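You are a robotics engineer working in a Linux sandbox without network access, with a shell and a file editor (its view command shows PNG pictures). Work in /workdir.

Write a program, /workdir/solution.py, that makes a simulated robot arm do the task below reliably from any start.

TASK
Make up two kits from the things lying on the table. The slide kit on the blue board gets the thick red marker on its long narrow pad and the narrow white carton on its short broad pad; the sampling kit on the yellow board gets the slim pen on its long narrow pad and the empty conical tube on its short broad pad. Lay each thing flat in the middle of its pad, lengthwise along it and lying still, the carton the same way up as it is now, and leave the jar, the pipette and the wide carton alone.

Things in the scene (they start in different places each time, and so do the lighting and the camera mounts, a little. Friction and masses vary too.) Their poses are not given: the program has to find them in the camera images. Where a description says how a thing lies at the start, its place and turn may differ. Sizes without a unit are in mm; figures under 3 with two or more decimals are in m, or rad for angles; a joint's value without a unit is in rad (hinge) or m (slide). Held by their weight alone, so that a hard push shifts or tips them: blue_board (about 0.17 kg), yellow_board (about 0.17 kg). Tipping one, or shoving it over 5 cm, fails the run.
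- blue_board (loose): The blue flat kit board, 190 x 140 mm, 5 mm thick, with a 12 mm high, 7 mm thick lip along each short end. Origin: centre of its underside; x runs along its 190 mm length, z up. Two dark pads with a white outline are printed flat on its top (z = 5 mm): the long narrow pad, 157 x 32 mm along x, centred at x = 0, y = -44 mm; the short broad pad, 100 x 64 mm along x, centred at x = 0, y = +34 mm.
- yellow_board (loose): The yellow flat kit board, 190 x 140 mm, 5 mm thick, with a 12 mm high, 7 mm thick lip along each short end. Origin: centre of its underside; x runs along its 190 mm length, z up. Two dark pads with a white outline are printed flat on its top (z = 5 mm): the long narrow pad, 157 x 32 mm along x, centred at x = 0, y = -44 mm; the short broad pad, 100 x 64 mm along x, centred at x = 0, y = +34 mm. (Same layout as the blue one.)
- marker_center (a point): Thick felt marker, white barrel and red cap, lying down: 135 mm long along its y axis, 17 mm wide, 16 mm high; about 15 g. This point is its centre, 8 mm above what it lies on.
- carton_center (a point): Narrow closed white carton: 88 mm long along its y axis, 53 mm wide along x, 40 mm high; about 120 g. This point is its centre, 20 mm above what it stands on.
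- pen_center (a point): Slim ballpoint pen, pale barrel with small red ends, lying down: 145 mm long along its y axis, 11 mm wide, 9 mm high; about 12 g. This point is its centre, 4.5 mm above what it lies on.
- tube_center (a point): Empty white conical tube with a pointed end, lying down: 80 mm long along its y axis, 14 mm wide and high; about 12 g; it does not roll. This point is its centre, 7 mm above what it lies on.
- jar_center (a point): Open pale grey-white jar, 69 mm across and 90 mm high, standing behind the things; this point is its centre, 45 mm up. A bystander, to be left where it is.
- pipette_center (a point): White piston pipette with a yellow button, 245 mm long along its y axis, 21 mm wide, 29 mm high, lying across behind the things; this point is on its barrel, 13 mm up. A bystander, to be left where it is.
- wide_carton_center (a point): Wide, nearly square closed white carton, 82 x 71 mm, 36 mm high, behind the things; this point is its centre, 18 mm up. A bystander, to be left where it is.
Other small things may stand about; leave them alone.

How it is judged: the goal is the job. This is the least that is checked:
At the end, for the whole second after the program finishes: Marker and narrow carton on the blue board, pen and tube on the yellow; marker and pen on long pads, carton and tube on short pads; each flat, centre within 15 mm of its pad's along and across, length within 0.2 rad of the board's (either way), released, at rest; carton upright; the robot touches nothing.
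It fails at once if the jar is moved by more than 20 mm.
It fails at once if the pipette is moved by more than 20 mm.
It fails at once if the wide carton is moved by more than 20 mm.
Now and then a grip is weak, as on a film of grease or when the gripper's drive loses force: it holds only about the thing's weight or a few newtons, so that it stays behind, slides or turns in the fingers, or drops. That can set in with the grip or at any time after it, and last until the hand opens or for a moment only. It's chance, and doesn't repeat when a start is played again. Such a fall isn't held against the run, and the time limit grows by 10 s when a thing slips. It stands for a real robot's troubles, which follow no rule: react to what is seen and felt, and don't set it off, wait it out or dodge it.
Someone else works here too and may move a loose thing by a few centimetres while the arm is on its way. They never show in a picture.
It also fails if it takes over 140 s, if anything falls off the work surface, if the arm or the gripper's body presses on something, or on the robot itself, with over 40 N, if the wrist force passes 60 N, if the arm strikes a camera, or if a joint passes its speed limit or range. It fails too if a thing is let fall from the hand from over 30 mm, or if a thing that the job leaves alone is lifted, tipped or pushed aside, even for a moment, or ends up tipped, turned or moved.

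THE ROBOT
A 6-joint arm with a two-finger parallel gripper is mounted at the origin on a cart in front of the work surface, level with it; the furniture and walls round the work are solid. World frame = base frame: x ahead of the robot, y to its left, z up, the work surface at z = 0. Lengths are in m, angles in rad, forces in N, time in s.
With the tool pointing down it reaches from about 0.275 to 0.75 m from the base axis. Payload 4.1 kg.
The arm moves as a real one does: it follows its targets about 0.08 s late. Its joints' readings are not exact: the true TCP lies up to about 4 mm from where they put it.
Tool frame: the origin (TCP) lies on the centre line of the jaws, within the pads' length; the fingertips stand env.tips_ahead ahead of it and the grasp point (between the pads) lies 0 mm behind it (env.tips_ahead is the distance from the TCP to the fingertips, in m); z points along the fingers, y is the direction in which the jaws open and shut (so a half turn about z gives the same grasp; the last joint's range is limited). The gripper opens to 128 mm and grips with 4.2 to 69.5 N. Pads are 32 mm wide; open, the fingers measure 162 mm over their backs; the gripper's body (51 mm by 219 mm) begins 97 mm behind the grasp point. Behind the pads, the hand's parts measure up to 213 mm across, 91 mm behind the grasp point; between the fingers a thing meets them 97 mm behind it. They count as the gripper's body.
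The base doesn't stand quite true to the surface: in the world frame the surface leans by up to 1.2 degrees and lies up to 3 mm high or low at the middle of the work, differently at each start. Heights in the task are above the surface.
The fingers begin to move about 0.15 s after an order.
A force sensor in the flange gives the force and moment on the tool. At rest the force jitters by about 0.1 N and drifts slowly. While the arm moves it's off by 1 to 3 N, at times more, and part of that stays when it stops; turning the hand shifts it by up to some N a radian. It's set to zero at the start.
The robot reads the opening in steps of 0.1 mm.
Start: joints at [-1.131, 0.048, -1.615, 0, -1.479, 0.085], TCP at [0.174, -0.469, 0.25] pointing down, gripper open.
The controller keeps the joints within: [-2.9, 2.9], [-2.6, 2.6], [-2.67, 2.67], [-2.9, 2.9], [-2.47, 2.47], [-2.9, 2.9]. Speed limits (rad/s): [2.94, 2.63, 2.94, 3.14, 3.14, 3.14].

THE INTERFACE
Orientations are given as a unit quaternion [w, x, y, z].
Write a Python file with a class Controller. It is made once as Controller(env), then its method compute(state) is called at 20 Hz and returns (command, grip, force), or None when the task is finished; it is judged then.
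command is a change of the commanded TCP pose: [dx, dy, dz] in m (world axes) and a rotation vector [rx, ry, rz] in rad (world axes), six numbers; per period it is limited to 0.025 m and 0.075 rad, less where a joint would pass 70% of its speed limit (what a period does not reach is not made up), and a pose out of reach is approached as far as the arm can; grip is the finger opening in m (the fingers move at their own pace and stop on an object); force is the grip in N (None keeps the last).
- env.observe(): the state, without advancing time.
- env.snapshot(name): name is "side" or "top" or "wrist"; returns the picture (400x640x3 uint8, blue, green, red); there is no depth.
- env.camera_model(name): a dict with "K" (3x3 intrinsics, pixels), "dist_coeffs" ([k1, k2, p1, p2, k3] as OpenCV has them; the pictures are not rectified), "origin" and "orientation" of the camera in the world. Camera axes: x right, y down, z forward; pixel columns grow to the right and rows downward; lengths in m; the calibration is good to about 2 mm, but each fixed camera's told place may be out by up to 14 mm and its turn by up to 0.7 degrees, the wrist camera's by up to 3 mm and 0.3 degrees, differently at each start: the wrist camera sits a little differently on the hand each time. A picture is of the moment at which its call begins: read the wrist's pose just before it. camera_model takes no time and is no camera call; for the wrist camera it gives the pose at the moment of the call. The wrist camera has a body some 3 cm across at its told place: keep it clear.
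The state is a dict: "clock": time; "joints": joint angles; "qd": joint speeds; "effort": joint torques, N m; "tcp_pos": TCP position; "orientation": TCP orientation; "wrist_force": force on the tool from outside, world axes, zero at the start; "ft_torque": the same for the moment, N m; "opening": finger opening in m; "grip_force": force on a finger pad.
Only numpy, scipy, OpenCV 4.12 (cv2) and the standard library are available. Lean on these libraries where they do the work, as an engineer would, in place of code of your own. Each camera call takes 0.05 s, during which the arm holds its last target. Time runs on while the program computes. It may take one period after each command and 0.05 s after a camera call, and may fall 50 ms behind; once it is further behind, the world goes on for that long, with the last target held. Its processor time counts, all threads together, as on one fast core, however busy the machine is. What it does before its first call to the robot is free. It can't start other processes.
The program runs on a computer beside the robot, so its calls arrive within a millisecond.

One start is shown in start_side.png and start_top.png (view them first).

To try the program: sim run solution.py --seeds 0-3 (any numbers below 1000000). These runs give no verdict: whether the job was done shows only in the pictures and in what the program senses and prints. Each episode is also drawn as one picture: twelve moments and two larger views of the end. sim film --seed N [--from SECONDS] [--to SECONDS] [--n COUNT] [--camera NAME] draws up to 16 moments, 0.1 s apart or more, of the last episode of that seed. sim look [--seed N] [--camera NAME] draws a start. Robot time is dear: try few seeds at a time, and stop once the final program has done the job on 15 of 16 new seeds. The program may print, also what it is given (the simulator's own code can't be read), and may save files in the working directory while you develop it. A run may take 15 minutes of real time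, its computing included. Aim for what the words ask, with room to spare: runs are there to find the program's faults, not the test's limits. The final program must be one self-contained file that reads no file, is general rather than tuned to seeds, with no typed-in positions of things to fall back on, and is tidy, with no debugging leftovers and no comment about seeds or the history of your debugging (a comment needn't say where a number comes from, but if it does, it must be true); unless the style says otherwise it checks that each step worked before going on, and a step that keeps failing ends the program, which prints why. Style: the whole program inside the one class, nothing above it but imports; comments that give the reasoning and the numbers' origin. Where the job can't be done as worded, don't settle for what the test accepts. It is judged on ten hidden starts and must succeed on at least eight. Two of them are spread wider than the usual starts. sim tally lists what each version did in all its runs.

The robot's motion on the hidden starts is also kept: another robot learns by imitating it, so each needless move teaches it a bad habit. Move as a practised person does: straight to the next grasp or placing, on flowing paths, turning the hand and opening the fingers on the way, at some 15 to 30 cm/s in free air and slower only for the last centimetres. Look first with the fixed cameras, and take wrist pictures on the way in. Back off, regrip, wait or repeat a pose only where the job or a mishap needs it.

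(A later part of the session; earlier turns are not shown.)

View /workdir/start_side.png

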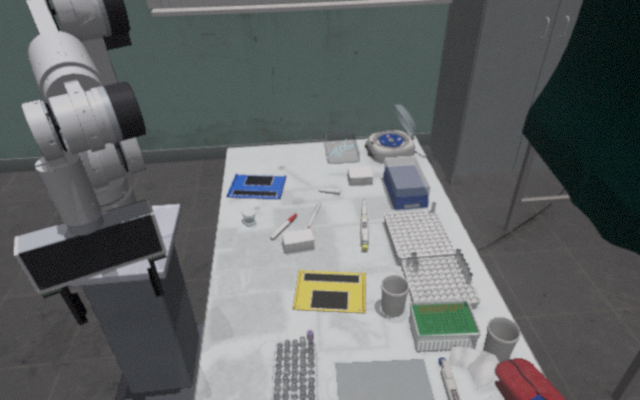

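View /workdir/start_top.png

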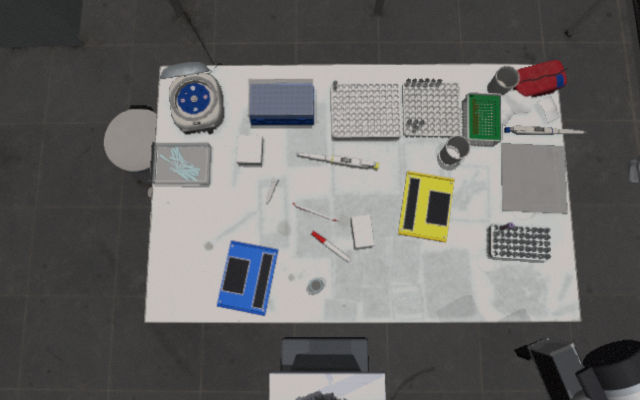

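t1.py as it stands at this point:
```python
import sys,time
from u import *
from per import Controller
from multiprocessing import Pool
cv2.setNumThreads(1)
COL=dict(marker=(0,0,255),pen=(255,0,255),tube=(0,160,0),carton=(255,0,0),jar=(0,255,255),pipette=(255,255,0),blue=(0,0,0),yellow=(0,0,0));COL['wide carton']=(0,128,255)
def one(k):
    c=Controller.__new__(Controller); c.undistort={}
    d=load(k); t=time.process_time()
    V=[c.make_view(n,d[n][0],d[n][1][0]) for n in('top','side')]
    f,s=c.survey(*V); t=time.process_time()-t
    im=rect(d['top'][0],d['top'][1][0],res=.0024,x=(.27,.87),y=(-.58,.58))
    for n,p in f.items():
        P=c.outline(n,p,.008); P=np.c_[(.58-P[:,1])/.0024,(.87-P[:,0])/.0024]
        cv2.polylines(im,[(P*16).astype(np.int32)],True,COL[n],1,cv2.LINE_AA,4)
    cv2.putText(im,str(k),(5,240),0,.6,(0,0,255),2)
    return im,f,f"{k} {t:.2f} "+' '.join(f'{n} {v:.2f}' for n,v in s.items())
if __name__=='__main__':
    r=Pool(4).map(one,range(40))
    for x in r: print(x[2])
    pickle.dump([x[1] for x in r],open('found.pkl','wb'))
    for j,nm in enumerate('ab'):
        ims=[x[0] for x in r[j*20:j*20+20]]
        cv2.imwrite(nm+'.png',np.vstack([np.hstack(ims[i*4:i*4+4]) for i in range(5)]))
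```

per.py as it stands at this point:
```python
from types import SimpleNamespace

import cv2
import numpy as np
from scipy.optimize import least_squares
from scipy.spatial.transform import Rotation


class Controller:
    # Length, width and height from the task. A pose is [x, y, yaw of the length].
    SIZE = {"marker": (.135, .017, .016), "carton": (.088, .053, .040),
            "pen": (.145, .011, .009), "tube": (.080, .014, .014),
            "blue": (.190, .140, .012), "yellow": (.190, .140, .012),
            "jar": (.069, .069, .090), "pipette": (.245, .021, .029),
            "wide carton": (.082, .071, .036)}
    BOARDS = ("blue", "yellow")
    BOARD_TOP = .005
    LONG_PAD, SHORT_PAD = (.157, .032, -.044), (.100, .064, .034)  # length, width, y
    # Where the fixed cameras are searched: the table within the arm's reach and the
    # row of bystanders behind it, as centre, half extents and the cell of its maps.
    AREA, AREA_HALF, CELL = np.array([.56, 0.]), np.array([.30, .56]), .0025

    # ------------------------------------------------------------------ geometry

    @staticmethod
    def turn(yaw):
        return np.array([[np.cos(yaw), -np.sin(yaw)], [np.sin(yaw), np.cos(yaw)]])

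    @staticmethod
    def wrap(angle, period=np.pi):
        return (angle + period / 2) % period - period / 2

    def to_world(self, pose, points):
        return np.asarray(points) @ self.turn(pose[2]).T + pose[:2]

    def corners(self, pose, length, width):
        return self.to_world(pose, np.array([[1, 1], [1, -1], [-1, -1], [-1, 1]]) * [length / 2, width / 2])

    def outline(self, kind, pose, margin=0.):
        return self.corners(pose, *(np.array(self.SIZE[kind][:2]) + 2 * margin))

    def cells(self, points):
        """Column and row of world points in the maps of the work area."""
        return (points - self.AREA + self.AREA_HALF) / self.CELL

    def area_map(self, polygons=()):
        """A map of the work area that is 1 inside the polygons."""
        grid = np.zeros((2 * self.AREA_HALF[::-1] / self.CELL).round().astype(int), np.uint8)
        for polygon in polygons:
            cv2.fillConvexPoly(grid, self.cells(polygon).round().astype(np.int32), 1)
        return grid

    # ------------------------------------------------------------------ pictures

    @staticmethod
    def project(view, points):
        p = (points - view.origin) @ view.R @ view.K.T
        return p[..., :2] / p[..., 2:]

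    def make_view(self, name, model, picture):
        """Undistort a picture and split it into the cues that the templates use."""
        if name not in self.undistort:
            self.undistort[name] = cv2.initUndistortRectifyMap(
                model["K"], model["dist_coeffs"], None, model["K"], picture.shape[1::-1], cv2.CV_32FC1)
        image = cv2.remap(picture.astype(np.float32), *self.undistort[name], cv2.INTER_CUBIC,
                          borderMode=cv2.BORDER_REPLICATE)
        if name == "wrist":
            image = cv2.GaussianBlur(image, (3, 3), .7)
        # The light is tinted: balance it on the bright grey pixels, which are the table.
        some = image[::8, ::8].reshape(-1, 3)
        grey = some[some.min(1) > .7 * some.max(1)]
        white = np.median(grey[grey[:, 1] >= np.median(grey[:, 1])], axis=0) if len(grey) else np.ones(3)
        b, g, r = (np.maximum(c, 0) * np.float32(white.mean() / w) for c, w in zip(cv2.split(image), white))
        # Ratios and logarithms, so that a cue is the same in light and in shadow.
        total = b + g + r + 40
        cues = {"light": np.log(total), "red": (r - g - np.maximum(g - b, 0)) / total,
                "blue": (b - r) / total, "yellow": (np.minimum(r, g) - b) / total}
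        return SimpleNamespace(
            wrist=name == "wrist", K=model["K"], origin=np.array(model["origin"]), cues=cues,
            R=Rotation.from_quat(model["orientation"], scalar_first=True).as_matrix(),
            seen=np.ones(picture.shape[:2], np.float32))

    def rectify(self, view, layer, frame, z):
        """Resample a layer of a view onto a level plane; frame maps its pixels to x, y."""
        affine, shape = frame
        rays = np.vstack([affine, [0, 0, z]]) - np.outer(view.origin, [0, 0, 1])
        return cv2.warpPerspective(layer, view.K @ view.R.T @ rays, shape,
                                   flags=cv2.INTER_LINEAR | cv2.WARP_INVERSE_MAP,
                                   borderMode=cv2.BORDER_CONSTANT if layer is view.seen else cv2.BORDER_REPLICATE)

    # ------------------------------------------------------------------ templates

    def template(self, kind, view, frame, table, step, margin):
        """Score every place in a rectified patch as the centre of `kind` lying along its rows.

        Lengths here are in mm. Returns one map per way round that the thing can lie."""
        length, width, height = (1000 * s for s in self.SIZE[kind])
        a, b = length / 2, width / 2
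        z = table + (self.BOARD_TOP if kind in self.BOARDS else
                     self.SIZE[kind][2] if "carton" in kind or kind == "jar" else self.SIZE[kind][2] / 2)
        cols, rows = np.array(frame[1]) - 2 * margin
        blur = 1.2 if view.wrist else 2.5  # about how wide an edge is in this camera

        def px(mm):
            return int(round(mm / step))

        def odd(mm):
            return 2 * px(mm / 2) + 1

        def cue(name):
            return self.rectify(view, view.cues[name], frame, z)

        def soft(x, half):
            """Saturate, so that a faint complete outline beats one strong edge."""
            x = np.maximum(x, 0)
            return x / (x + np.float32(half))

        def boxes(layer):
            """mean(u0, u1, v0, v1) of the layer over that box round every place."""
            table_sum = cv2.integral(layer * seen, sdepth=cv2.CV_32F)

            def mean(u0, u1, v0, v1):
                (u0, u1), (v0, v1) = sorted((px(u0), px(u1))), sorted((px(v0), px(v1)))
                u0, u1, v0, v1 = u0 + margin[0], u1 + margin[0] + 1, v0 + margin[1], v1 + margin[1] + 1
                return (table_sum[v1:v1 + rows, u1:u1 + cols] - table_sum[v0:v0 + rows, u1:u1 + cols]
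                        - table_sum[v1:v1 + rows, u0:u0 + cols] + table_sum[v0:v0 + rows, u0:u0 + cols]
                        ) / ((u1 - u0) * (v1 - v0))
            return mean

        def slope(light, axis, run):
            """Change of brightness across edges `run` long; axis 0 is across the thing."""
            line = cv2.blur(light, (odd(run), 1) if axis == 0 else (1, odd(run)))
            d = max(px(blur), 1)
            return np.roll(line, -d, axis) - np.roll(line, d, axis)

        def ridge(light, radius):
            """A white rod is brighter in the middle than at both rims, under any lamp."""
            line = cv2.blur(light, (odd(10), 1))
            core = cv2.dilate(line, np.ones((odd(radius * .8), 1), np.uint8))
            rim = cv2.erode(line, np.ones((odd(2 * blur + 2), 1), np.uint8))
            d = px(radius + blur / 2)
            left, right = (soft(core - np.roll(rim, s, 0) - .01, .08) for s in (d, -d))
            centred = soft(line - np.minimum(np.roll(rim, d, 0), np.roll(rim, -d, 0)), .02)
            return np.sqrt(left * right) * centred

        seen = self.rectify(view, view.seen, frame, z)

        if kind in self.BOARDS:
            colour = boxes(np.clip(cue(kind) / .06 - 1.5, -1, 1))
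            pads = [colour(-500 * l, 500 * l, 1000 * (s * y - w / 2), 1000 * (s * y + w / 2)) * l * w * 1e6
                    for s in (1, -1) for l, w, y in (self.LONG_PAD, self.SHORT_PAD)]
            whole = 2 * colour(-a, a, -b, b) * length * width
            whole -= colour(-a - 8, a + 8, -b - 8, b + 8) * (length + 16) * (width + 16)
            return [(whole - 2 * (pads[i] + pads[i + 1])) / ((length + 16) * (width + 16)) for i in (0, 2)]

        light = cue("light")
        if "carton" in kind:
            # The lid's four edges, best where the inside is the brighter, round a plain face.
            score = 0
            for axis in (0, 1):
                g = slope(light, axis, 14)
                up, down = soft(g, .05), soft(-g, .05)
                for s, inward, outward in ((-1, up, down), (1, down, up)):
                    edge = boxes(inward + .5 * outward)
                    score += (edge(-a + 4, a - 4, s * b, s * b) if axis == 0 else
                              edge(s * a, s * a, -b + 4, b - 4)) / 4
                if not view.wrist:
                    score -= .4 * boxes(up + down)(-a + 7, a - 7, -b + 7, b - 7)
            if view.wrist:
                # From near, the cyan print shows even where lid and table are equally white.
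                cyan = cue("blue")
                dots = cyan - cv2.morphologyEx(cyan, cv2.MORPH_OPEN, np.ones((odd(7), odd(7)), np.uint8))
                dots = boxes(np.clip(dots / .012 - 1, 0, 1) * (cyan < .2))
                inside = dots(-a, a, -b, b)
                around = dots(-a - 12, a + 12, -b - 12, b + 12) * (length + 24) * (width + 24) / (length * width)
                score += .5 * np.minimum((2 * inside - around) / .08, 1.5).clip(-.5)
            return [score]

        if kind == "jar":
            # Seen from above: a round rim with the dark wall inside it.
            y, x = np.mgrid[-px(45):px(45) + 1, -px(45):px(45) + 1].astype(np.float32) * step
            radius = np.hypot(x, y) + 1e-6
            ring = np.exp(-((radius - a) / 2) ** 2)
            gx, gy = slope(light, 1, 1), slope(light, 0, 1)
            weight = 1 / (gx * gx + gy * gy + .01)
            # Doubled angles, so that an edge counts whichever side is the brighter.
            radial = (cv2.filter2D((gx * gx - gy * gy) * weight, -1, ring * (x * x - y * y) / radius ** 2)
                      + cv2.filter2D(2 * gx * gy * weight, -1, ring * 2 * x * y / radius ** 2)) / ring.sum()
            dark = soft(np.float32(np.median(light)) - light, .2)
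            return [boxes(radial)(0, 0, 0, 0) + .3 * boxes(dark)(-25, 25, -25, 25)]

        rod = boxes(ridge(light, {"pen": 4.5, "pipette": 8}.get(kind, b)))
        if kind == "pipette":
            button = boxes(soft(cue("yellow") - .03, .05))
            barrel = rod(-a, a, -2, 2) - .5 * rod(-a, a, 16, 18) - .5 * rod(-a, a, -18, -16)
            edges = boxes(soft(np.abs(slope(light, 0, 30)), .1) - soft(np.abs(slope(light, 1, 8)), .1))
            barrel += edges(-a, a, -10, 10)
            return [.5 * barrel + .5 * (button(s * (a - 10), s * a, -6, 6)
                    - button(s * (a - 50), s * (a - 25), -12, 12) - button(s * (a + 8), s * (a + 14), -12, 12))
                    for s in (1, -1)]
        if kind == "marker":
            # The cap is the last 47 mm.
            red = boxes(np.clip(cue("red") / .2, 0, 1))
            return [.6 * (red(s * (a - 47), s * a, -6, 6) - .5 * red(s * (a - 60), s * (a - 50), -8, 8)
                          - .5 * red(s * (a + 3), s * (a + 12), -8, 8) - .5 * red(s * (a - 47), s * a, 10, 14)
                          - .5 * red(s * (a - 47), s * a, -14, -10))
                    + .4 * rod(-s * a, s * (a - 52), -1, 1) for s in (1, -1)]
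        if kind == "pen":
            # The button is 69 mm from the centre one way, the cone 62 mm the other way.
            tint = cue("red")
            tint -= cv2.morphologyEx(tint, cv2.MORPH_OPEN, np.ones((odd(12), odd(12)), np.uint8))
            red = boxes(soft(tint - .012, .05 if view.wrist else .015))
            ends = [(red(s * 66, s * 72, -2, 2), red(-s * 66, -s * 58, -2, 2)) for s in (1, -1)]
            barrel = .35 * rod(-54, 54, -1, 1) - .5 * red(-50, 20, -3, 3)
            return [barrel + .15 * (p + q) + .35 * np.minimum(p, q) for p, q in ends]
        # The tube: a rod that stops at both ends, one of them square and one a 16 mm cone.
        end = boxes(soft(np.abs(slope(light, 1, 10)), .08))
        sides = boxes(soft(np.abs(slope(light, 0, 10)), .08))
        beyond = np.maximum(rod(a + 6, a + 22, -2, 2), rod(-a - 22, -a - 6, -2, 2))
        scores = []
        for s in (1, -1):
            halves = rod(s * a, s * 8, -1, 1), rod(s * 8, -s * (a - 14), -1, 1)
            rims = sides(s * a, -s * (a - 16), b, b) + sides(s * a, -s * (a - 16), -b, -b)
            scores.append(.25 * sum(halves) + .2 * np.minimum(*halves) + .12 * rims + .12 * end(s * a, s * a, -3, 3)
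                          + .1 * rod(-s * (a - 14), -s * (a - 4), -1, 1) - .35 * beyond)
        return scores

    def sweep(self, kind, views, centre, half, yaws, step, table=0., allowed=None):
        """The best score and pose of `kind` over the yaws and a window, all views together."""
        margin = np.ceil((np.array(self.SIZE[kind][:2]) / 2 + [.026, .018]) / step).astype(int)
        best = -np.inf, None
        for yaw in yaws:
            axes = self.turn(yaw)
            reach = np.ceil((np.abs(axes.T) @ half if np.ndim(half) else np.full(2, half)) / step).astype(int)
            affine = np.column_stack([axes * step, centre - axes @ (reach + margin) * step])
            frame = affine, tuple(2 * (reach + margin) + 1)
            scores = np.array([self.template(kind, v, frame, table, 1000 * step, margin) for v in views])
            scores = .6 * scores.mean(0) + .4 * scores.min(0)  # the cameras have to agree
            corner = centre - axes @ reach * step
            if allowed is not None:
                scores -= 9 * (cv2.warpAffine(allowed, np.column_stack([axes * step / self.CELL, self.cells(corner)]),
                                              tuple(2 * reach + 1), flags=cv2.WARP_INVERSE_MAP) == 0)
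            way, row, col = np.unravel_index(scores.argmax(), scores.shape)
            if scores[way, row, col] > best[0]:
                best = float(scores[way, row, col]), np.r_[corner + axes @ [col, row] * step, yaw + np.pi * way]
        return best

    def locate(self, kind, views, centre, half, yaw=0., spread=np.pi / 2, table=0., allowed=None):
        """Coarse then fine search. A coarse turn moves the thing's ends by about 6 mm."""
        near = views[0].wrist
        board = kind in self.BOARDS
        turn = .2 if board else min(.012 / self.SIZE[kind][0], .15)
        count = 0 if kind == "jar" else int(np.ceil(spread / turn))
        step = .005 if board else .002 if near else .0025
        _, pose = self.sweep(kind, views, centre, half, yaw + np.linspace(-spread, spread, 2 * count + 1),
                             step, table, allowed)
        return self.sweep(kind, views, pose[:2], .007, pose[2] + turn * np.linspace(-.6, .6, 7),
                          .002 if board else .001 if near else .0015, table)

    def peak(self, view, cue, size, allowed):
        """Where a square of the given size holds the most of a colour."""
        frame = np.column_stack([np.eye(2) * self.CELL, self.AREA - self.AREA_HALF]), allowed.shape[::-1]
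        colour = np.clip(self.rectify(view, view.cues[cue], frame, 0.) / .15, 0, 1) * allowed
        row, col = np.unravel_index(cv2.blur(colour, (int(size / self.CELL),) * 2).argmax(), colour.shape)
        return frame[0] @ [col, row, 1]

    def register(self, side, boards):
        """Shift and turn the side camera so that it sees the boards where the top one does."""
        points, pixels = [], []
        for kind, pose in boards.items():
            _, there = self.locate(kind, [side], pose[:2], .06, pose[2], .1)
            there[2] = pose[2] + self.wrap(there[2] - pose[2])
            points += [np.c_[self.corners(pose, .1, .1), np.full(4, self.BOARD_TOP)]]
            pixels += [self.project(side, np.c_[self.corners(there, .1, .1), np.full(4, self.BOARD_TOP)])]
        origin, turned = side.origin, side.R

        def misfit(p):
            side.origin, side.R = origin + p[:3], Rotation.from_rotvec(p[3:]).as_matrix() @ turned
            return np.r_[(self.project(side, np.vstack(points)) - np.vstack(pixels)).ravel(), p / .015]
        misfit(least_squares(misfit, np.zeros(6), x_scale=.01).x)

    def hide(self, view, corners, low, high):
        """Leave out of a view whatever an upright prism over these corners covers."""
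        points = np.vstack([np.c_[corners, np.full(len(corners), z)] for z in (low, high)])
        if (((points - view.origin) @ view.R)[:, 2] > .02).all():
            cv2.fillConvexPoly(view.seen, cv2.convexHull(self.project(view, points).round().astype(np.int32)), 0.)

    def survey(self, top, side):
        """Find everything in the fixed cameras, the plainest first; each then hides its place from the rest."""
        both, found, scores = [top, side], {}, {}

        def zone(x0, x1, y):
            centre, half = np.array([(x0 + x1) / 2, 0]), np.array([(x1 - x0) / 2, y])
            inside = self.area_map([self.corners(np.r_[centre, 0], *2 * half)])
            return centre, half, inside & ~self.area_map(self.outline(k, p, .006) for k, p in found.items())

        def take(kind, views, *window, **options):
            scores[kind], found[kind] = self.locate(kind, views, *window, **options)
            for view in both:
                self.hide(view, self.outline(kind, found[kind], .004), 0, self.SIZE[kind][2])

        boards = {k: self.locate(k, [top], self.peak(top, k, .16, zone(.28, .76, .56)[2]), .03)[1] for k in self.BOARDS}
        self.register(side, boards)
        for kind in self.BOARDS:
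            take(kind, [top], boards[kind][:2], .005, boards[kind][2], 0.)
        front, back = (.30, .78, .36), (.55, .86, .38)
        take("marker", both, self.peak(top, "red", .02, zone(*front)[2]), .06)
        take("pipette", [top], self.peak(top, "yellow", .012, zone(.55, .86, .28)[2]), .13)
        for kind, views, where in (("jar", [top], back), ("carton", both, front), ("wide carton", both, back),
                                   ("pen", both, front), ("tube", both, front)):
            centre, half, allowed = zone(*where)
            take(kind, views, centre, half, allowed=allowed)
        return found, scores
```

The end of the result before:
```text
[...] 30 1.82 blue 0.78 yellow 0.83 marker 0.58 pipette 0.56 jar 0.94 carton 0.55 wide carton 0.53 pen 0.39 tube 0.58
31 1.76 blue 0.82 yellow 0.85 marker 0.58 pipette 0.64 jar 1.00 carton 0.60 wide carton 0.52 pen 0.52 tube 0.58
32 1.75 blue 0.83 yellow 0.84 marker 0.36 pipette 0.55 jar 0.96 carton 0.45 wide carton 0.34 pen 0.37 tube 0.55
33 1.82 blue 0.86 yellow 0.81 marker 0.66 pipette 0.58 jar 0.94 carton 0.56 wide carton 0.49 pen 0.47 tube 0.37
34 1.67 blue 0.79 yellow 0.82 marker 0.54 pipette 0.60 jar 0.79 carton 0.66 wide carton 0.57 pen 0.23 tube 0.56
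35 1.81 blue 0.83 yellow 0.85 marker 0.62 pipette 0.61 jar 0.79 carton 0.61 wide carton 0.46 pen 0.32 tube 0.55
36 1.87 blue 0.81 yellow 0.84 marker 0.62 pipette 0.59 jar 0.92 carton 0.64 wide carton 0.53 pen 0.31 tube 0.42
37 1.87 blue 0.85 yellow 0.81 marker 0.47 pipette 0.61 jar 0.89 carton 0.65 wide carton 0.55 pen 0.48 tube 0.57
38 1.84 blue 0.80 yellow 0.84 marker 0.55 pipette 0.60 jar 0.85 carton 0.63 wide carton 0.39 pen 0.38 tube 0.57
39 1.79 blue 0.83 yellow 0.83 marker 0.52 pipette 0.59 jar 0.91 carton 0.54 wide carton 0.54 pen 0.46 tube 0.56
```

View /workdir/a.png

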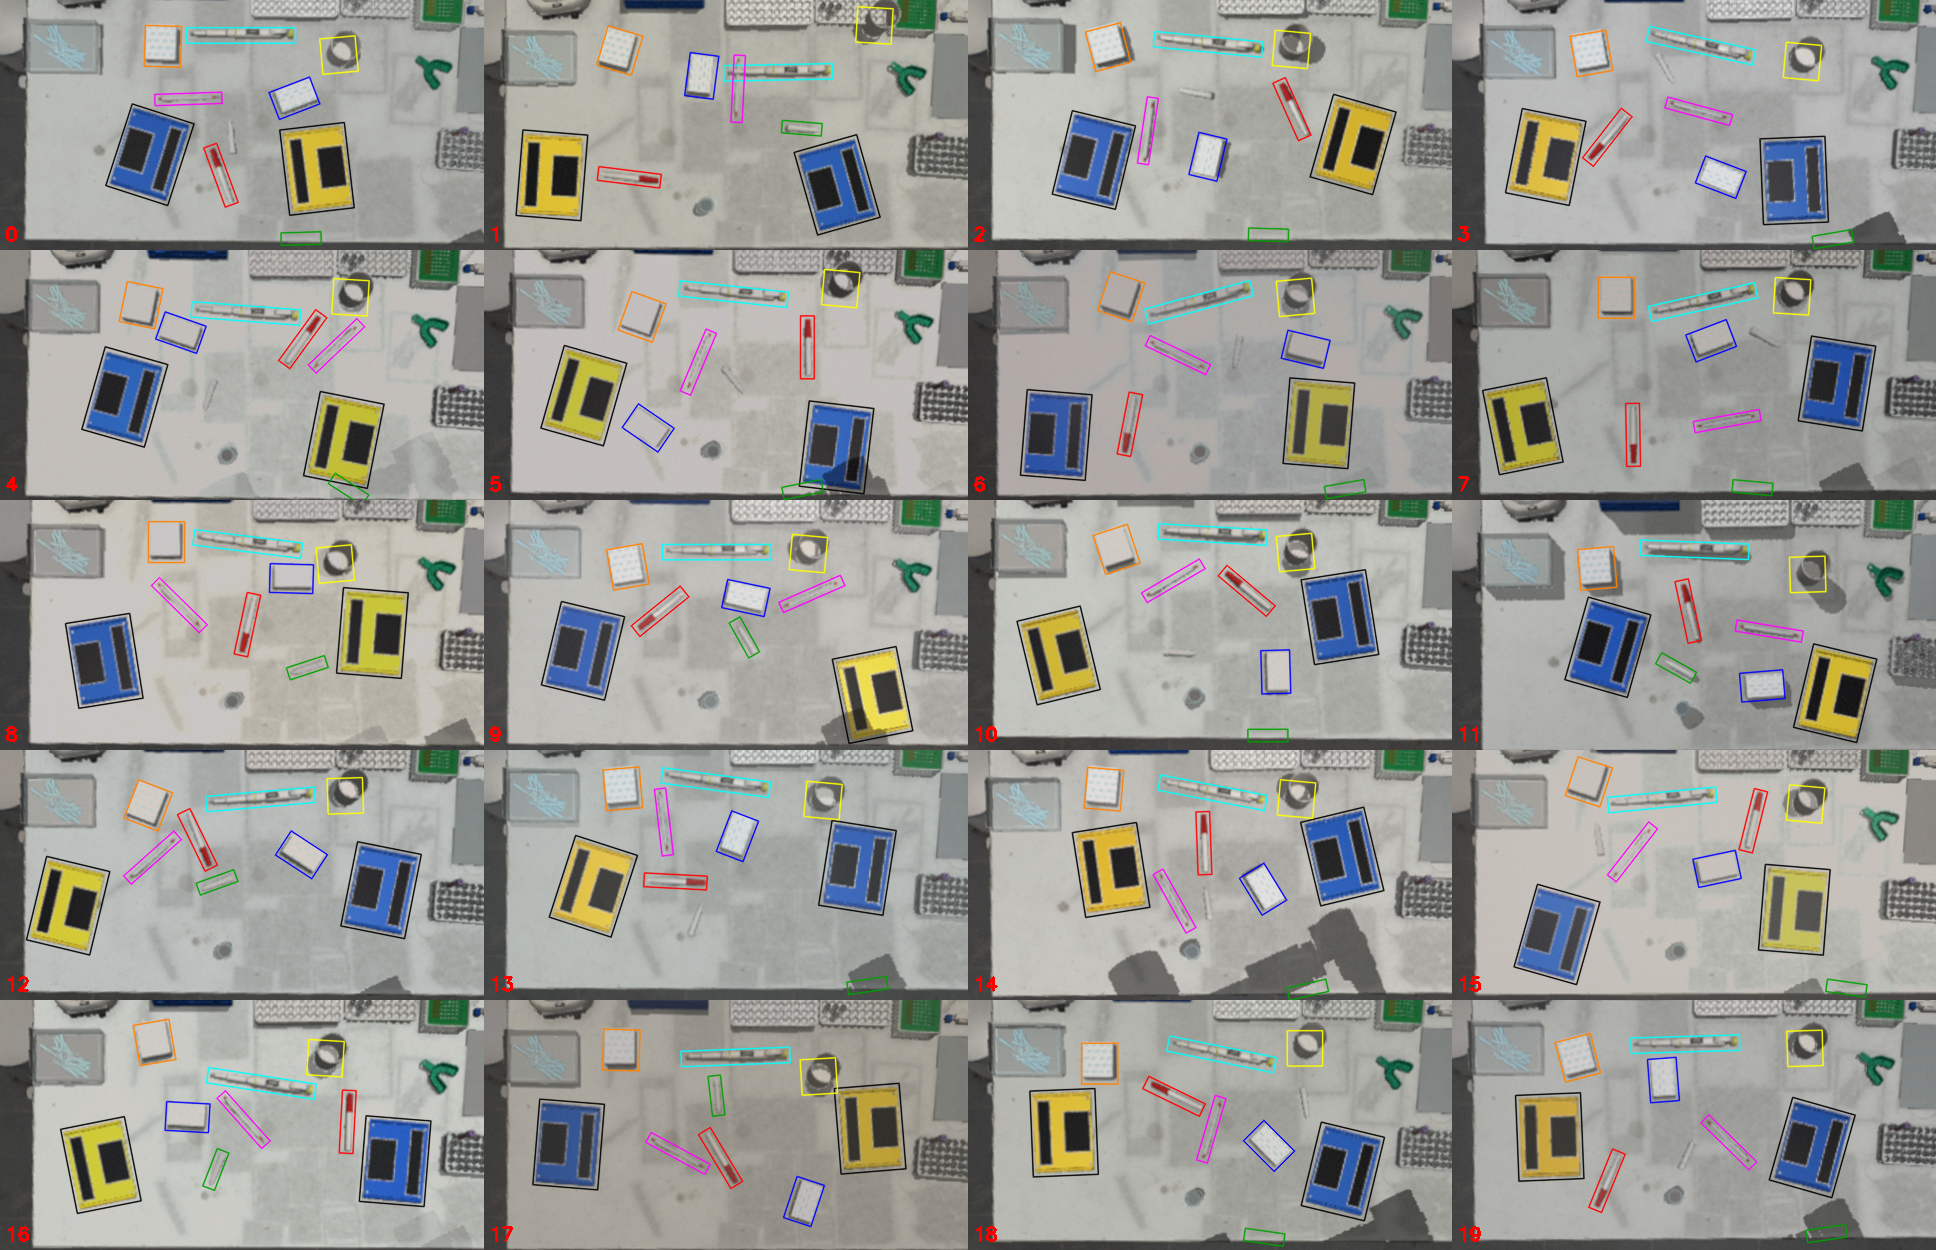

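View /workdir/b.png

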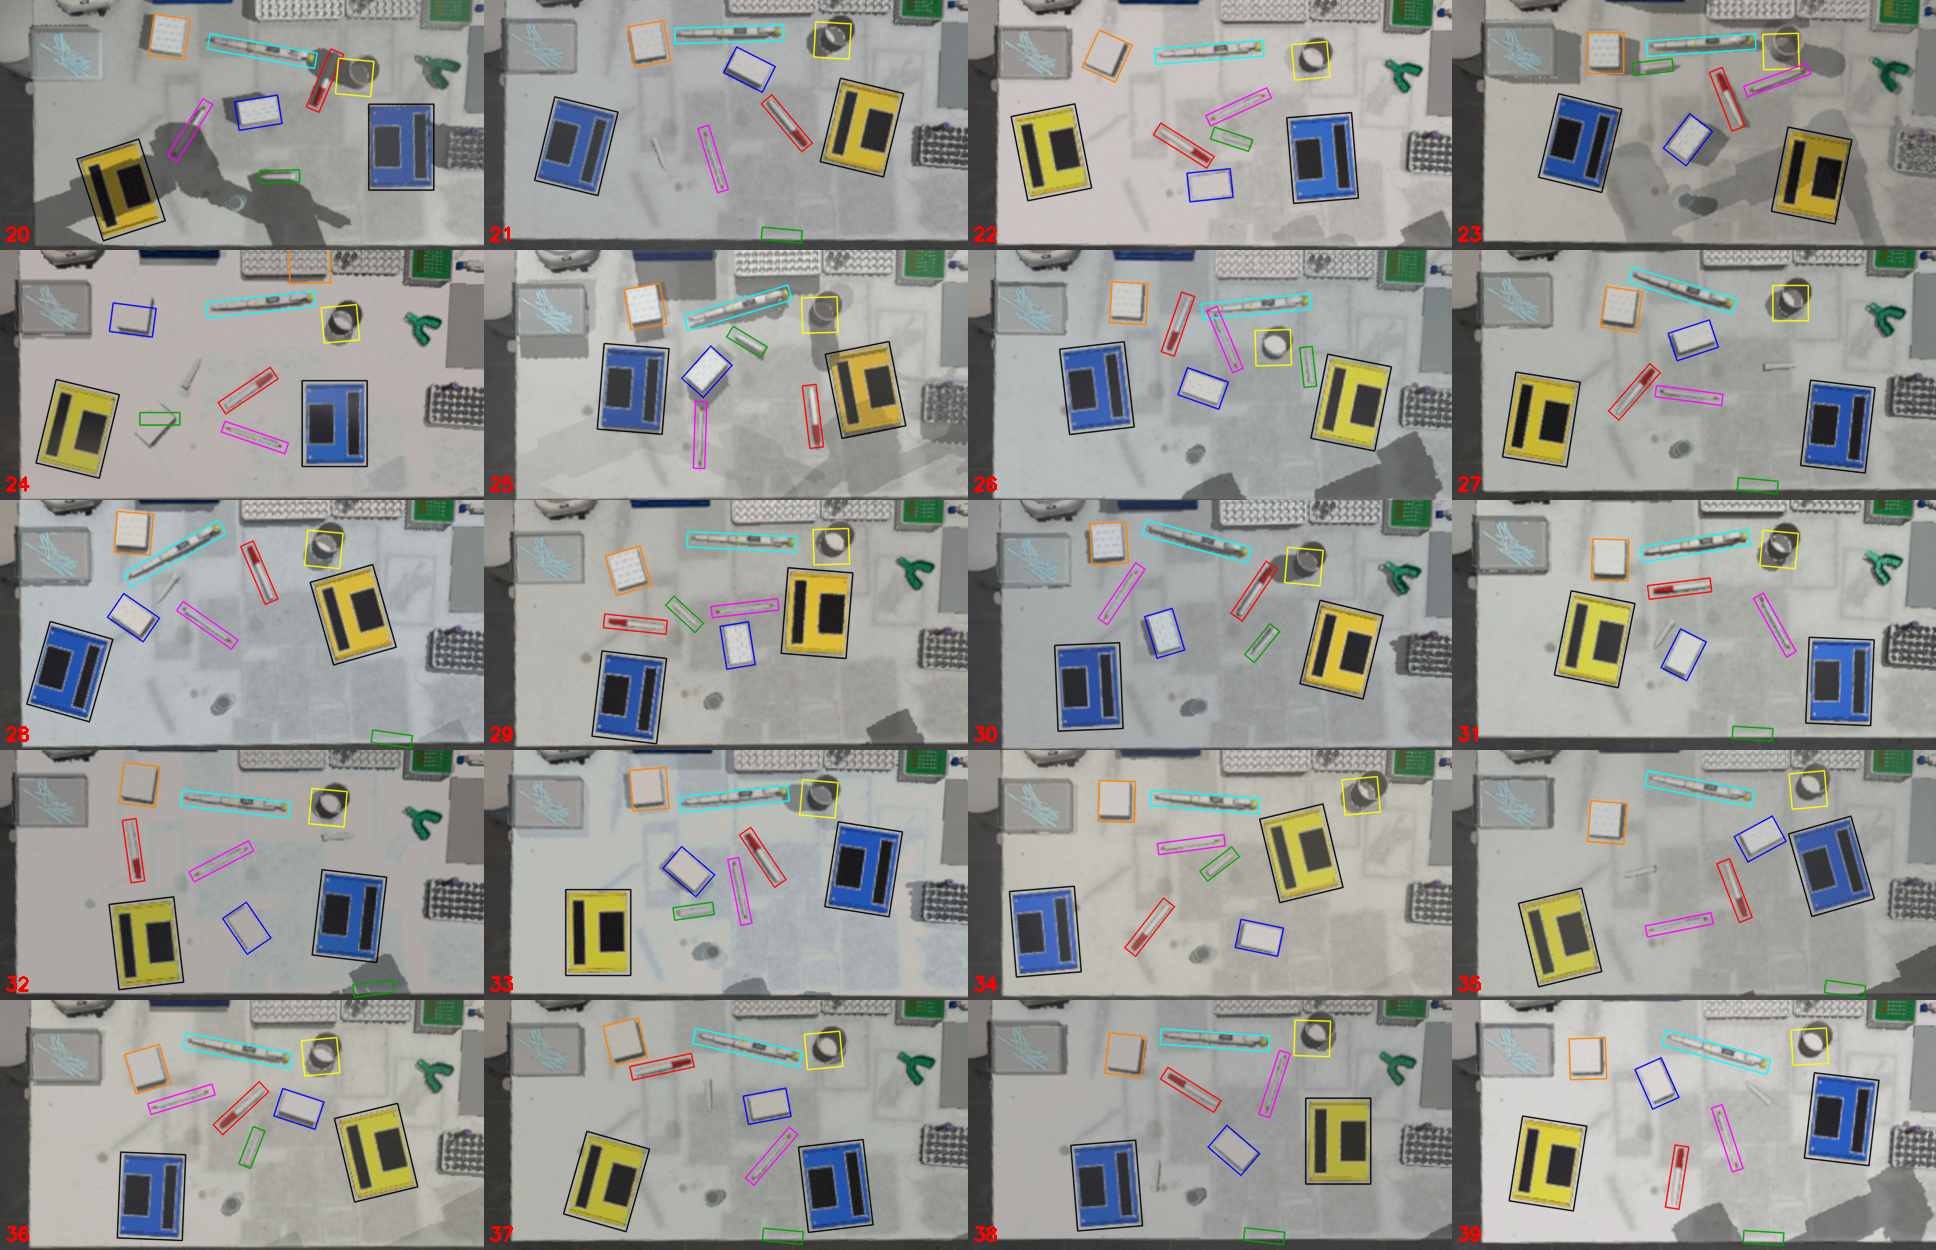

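```bash
cd /workdir; python3 - <<'E'
s=open('per.py').read()
s=s.replace("return np.sqrt(left * right) * centred","return (np.minimum(left, right) + np.sqrt(left * right)) / 2 * centred")
a=s.index('        front, back =')
s=s[:a]+'''        front, back = (.34, .78, .36), (.55, .86, .38)

        def search(kind, where, but=None):
            centre, half, allowed = zone(*where)
            if but is not None:
                allowed &= ~self.area_map([self.corners(but, .12, .12)])
            return self.locate(kind, [top] if kind == "jar" else both, centre, half, allowed=allowed)

        take("marker", self.locate("marker", both, self.peak(top, "red", .02, zone(*front)[2]), .06))
        take("jar", search("jar", back))
        narrow, wide = search("carton", front), search("wide carton", back)
        if np.linalg.norm(narrow[1][:2] - wide[1][:2]) < .06:
            # Both took the same box: give it to the one that leaves the better pair.
            narrow, wide = max((narrow, search("wide carton", back, narrow[1])), (search("carton", front, wide[1]), wide),
                               key=lambda pair: pair[0][0] + pair[1][0])
        take("carton", narrow)
        take("wide carton", wide)
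        pipette = self.locate("pipette", [top], self.peak(top, "yellow", .012, zone(.55, .86, .28)[2]), .13)
        take("pen", search("pen", front))  # before the pipette is hidden: it may lie under its tip
        take("pipette", pipette)
        take("tube", search("tube", front))
        if DBG:
            for k in ("tube","pen","carton"): scores[k+'2']=search(k,front)[0]
        return found, scores
DBG=1
'''
s=s.replace('''        def take(kind, views, *window, **options):
            scores[kind], found[kind] = self.locate(kind, views, *window, **options)
''','''        def take(kind, match):
            scores[kind], found[kind] = match
''')
s=s.replace('''.03)[1] for k in self.BOARDS}
        self.register(side, boards)''','''.03) for k in self.BOARDS}
        self.register(side, {k: pose for k, (_, pose) in boards.items()})''')
s=s.replace("take(kind, [top], boards[kind][:2], .005, boards[kind][2], 0.)","take(kind, boards[kind])")
open('per.py','w').write(s)
E
export OMP_NUM_THREADS=1 OPENBLAS_NUM_THREADS=1; python3 t1.py | cut -d' ' -f1,2,7-
```

View /workdir/a.png

View /workdir/b.png

```text
0 2.76 marker 0.43 jar 0.86 carton 0.63 wide carton 0.53 pen 0.33 pipette 0.61 tube 0.46 tube2 0.24 pen2 0.05 carton2 0.23
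1 2.84 marker 0.55 jar 0.70 carton 0.53 wide carton 0.50 pen 0.45 pipette 0.54 tube 0.57 tube2 0.36 pen2 0.11 carton2 0.23
2 3.08 marker 0.63 jar 0.92 carton 0.62 wide carton 0.61 pen 0.38 pipette 0.70 tube 0.44 tube2 0.24 pen2 0.05 carton2 0.23
3 2.89 marker 0.48 jar 0.94 carton 0.61 wide carton 0.57 pen 0.43 pipette 0.63 tube 0.29 tube2 0.19 pen2 0.03 carton2 0.22
4 3.02 marker 0.58 jar 0.78 carton 0.48 wide carton 0.40 pen 0.48 pipette 0.58 tube 0.22 tube2 0.22 pen2 0.09 carton2 0.21
5 2.96 marker 0.64 jar 0.75 carton 0.40 wide carton 0.44 pen 0.38 pipette 0.54 tube 0.33 tube2 0.21 pen2 0.09 carton2 0.27
6 2.84 marker 0.42 jar 0.82 carton 0.54 wide carton 0.49 pen 0.36 pipette 0.49 tube 0.34 tube2 0.20 pen2 0.04 carton2 0.20
7 2.96 marker 0.45 jar 0.93 carton 0.54 wide carton 0.47 pen 0.49 pipette 0.58 tube 0.27 tube2 0.25 pen2 0.05 carton2 0.22
8 2.95 marker 0.57 jar 0.96 carton 0.43 wide carton 0.50 pen 0.32 pipette 0.60 tube 0.35 tube2 0.21 pen2 0.04 carton2 0.27
9 2.94 marker 0.47 jar 0.82 carton 0.57 wide carton 0.50 pen 0.49 pipette 0.59 tube 0.43 tube2 0.20 pen2 0.09 carton2 0.23
10 3.07 marker 0.62 jar 0.96 carton 0.64 wide carton 0.49 pen 0.30 pipette 0.58 tube 0.43 tube2 0.32 pen2 0.04 carton2 0.24
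11 2.96 marker 0.49 jar 0.84 carton 0.64 wide carton 0.55 pen 0.54 pipette 0.59 tube 0.56 tube2 0.49 pen2 0.08 carton2 0.27
12 3.08 marker 0.53 jar 0.88 carton 0.65 wide carton 0.54 pen 0.36 pipette 0.59 tube 0.44 tube2 0.21 pen2 0.06 carton2 0.23
13 2.96 marker 0.63 jar 0.88 carton 0.60 wide carton 0.54 pen 0.32 pipette 0.59 tube 0.32 tube2 0.26 pen2 0.05 carton2 0.22
14 2.83 marker 0.61 jar 0.87 carton 0.64 wide carton 0.53 pen 0.46 pipette 0.60 tube 0.52 tube2 0.30 pen2 0.05 carton2 0.33
15 3.18 marker 0.37 jar 0.97 carton 0.61 wide carton 0.46 pen 0.40 pipette 0.50 tube 0.24 tube2 0.18 pen2 0.08 carton2 0.24
16 3.04 marker 0.59 jar 1.00 carton 0.49 wide carton 0.52 pen 0.44 pipette 0.50 tube 0.27 tube2 0.22 pen2 0.05 carton2 0.23
17 2.85 marker 0.61 jar 0.89 carton 0.67 wide carton 0.57 pen 0.35 pipette 0.61 tube 0.36 tube2 0.19 pen2 0.04 carton2 0.22
18 3.02 marker 0.56 jar 0.87 carton 0.62 wide carton 0.54 pen 0.45 pipette 0.61 tube 0.44 tube2 0.34 pen2 0.10 carton2 0.26
19 2.95 marker 0.48 jar 0.89 carton 0.54 wide carton 0.54 pen 0.49 pipette 0.60 tube 0.45 tube2 0.36 pen2 0.11 carton2 0.27
20 2.79 marker 0.52 jar 0.87 carton 0.57 wide carton 0.49 pen 0.56 pipette 0.61 tube 0.88 tube2 0.46 pen2 0.07 carton2 0.28
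21 2.91 marker 0.73 jar 0.96 carton 0.60 wide carton 0.55 pen 0.46 pipette 0.57 tube 0.38 tube2 0.29 pen2 0.06 carton2 0.22
22 3.08 marker 0.56 jar 0.94 carton 0.46 wide carton 0.55 pen 0.47 pipette 0.59 tube 0.30 tube2 0.22 pen2 0.04 carton2 0.21
23 2.73 marker 0.52 jar 0.58 carton 0.65 wide carton 0.61 pen 0.48 pipette 0.67 tube 0.37 tube2 0.33 pen2 0.06 carton2 0.24
24 3.24 marker 0.58 jar 0.97 carton 0.43 wide carton 0.36 pen 0.41 pipette 0.50 tube 0.23 tube2 0.19 pen2 0.13 carton2 0.24
25 2.88 marker 0.65 jar 0.82 carton 0.57 wide carton 0.52 pen 0.41 pipette 0.64 tube 0.56 tube2 0.49 pen2 0.06 carton2 0.22
26 2.79 marker 0.53 jar 0.84 carton 0.65 wide carton 0.56 pen 0.45 pipette 0.57 tube 0.40 tube2 0.23 pen2 0.06 carton2 0.20
27 2.97 marker 0.56 jar 0.97 carton 0.57 wide carton 0.48 pen 0.37 pipette 0.61 tube 0.51 tube2 0.21 pen2 0.04 carton2 0.23
28 2.83 marker 0.62 jar 0.93 carton 0.53 wide carton 0.56 pen 0.52 pipette 0.55 tube 0.42 tube2 0.31 pen2 0.08 carton2 0.21
29 2.71 marker 0.53 jar 0.82 carton 0.61 wide carton 0.50 pen 0.51 pipette 0.57 tube 0.51 tube2 0.22 pen2 0.07 carton2 0.23
30 2.80 marker 0.55 jar 0.94 carton 0.56 wide carton 0.53 pen 0.39 pipette 0.54 tube 0.56 tube2 0.26 pen2 0.10 carton2 0.23
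31 2.86 marker 0.55 jar 1.00 carton 0.60 wide carton 0.52 pen 0.47 pipette 0.61 tube 0.25 tube2 0.22 pen2 0.10 carton2 0.20
32 2.78 marker 0.36 jar 0.96 carton 0.44 wide carton 0.36 pen 0.36 pipette 0.36 tube 0.40 tube2 0.29 pen2 0.11 carton2 0.27
33 2.87 marker 0.64 jar 0.94 carton 0.56 wide carton 0.49 pen 0.46 pipette 0.56 tube 0.34 tube2 0.25 pen2 0.05 carton2 0.20
34 2.95 marker 0.52 jar 0.79 carton 0.66 wide carton 0.57 pen 0.23 pipette 0.58 tube 0.52 tube2 0.22 pen2 0.05 carton2 0.21
35 2.72 marker 0.60 jar 0.79 carton 0.61 wide carton 0.46 pen 0.31 pipette 0.60 tube 0.33 tube2 0.28 pen2 0.10 carton2 0.19
36 2.98 marker 0.59 jar 0.92 carton 0.64 wide carton 0.53 pen 0.30 pipette 0.57 tube 0.40 tube2 0.21 pen2 0.05 carton2 0.23
37 3.12 marker 0.44 jar 0.89 carton 0.65 wide carton 0.55 pen 0.47 pipette 0.59 tube 0.33 tube2 0.24 pen2 0.10 carton2 0.29
38 2.89 marker 0.53 jar 0.85 carton 0.63 wide carton 0.39 pen 0.36 pipette 0.59 tube 0.25 tube2 0.25 pen2 0.11 carton2 0.27
39 2.97 marker 0.50 jar 0.91 carton 0.54 wide carton 0.54 pen 0.46 pipette 0.57 tube 0.40 tube2 0.20 pen2 0.04 carton2 0.23
```

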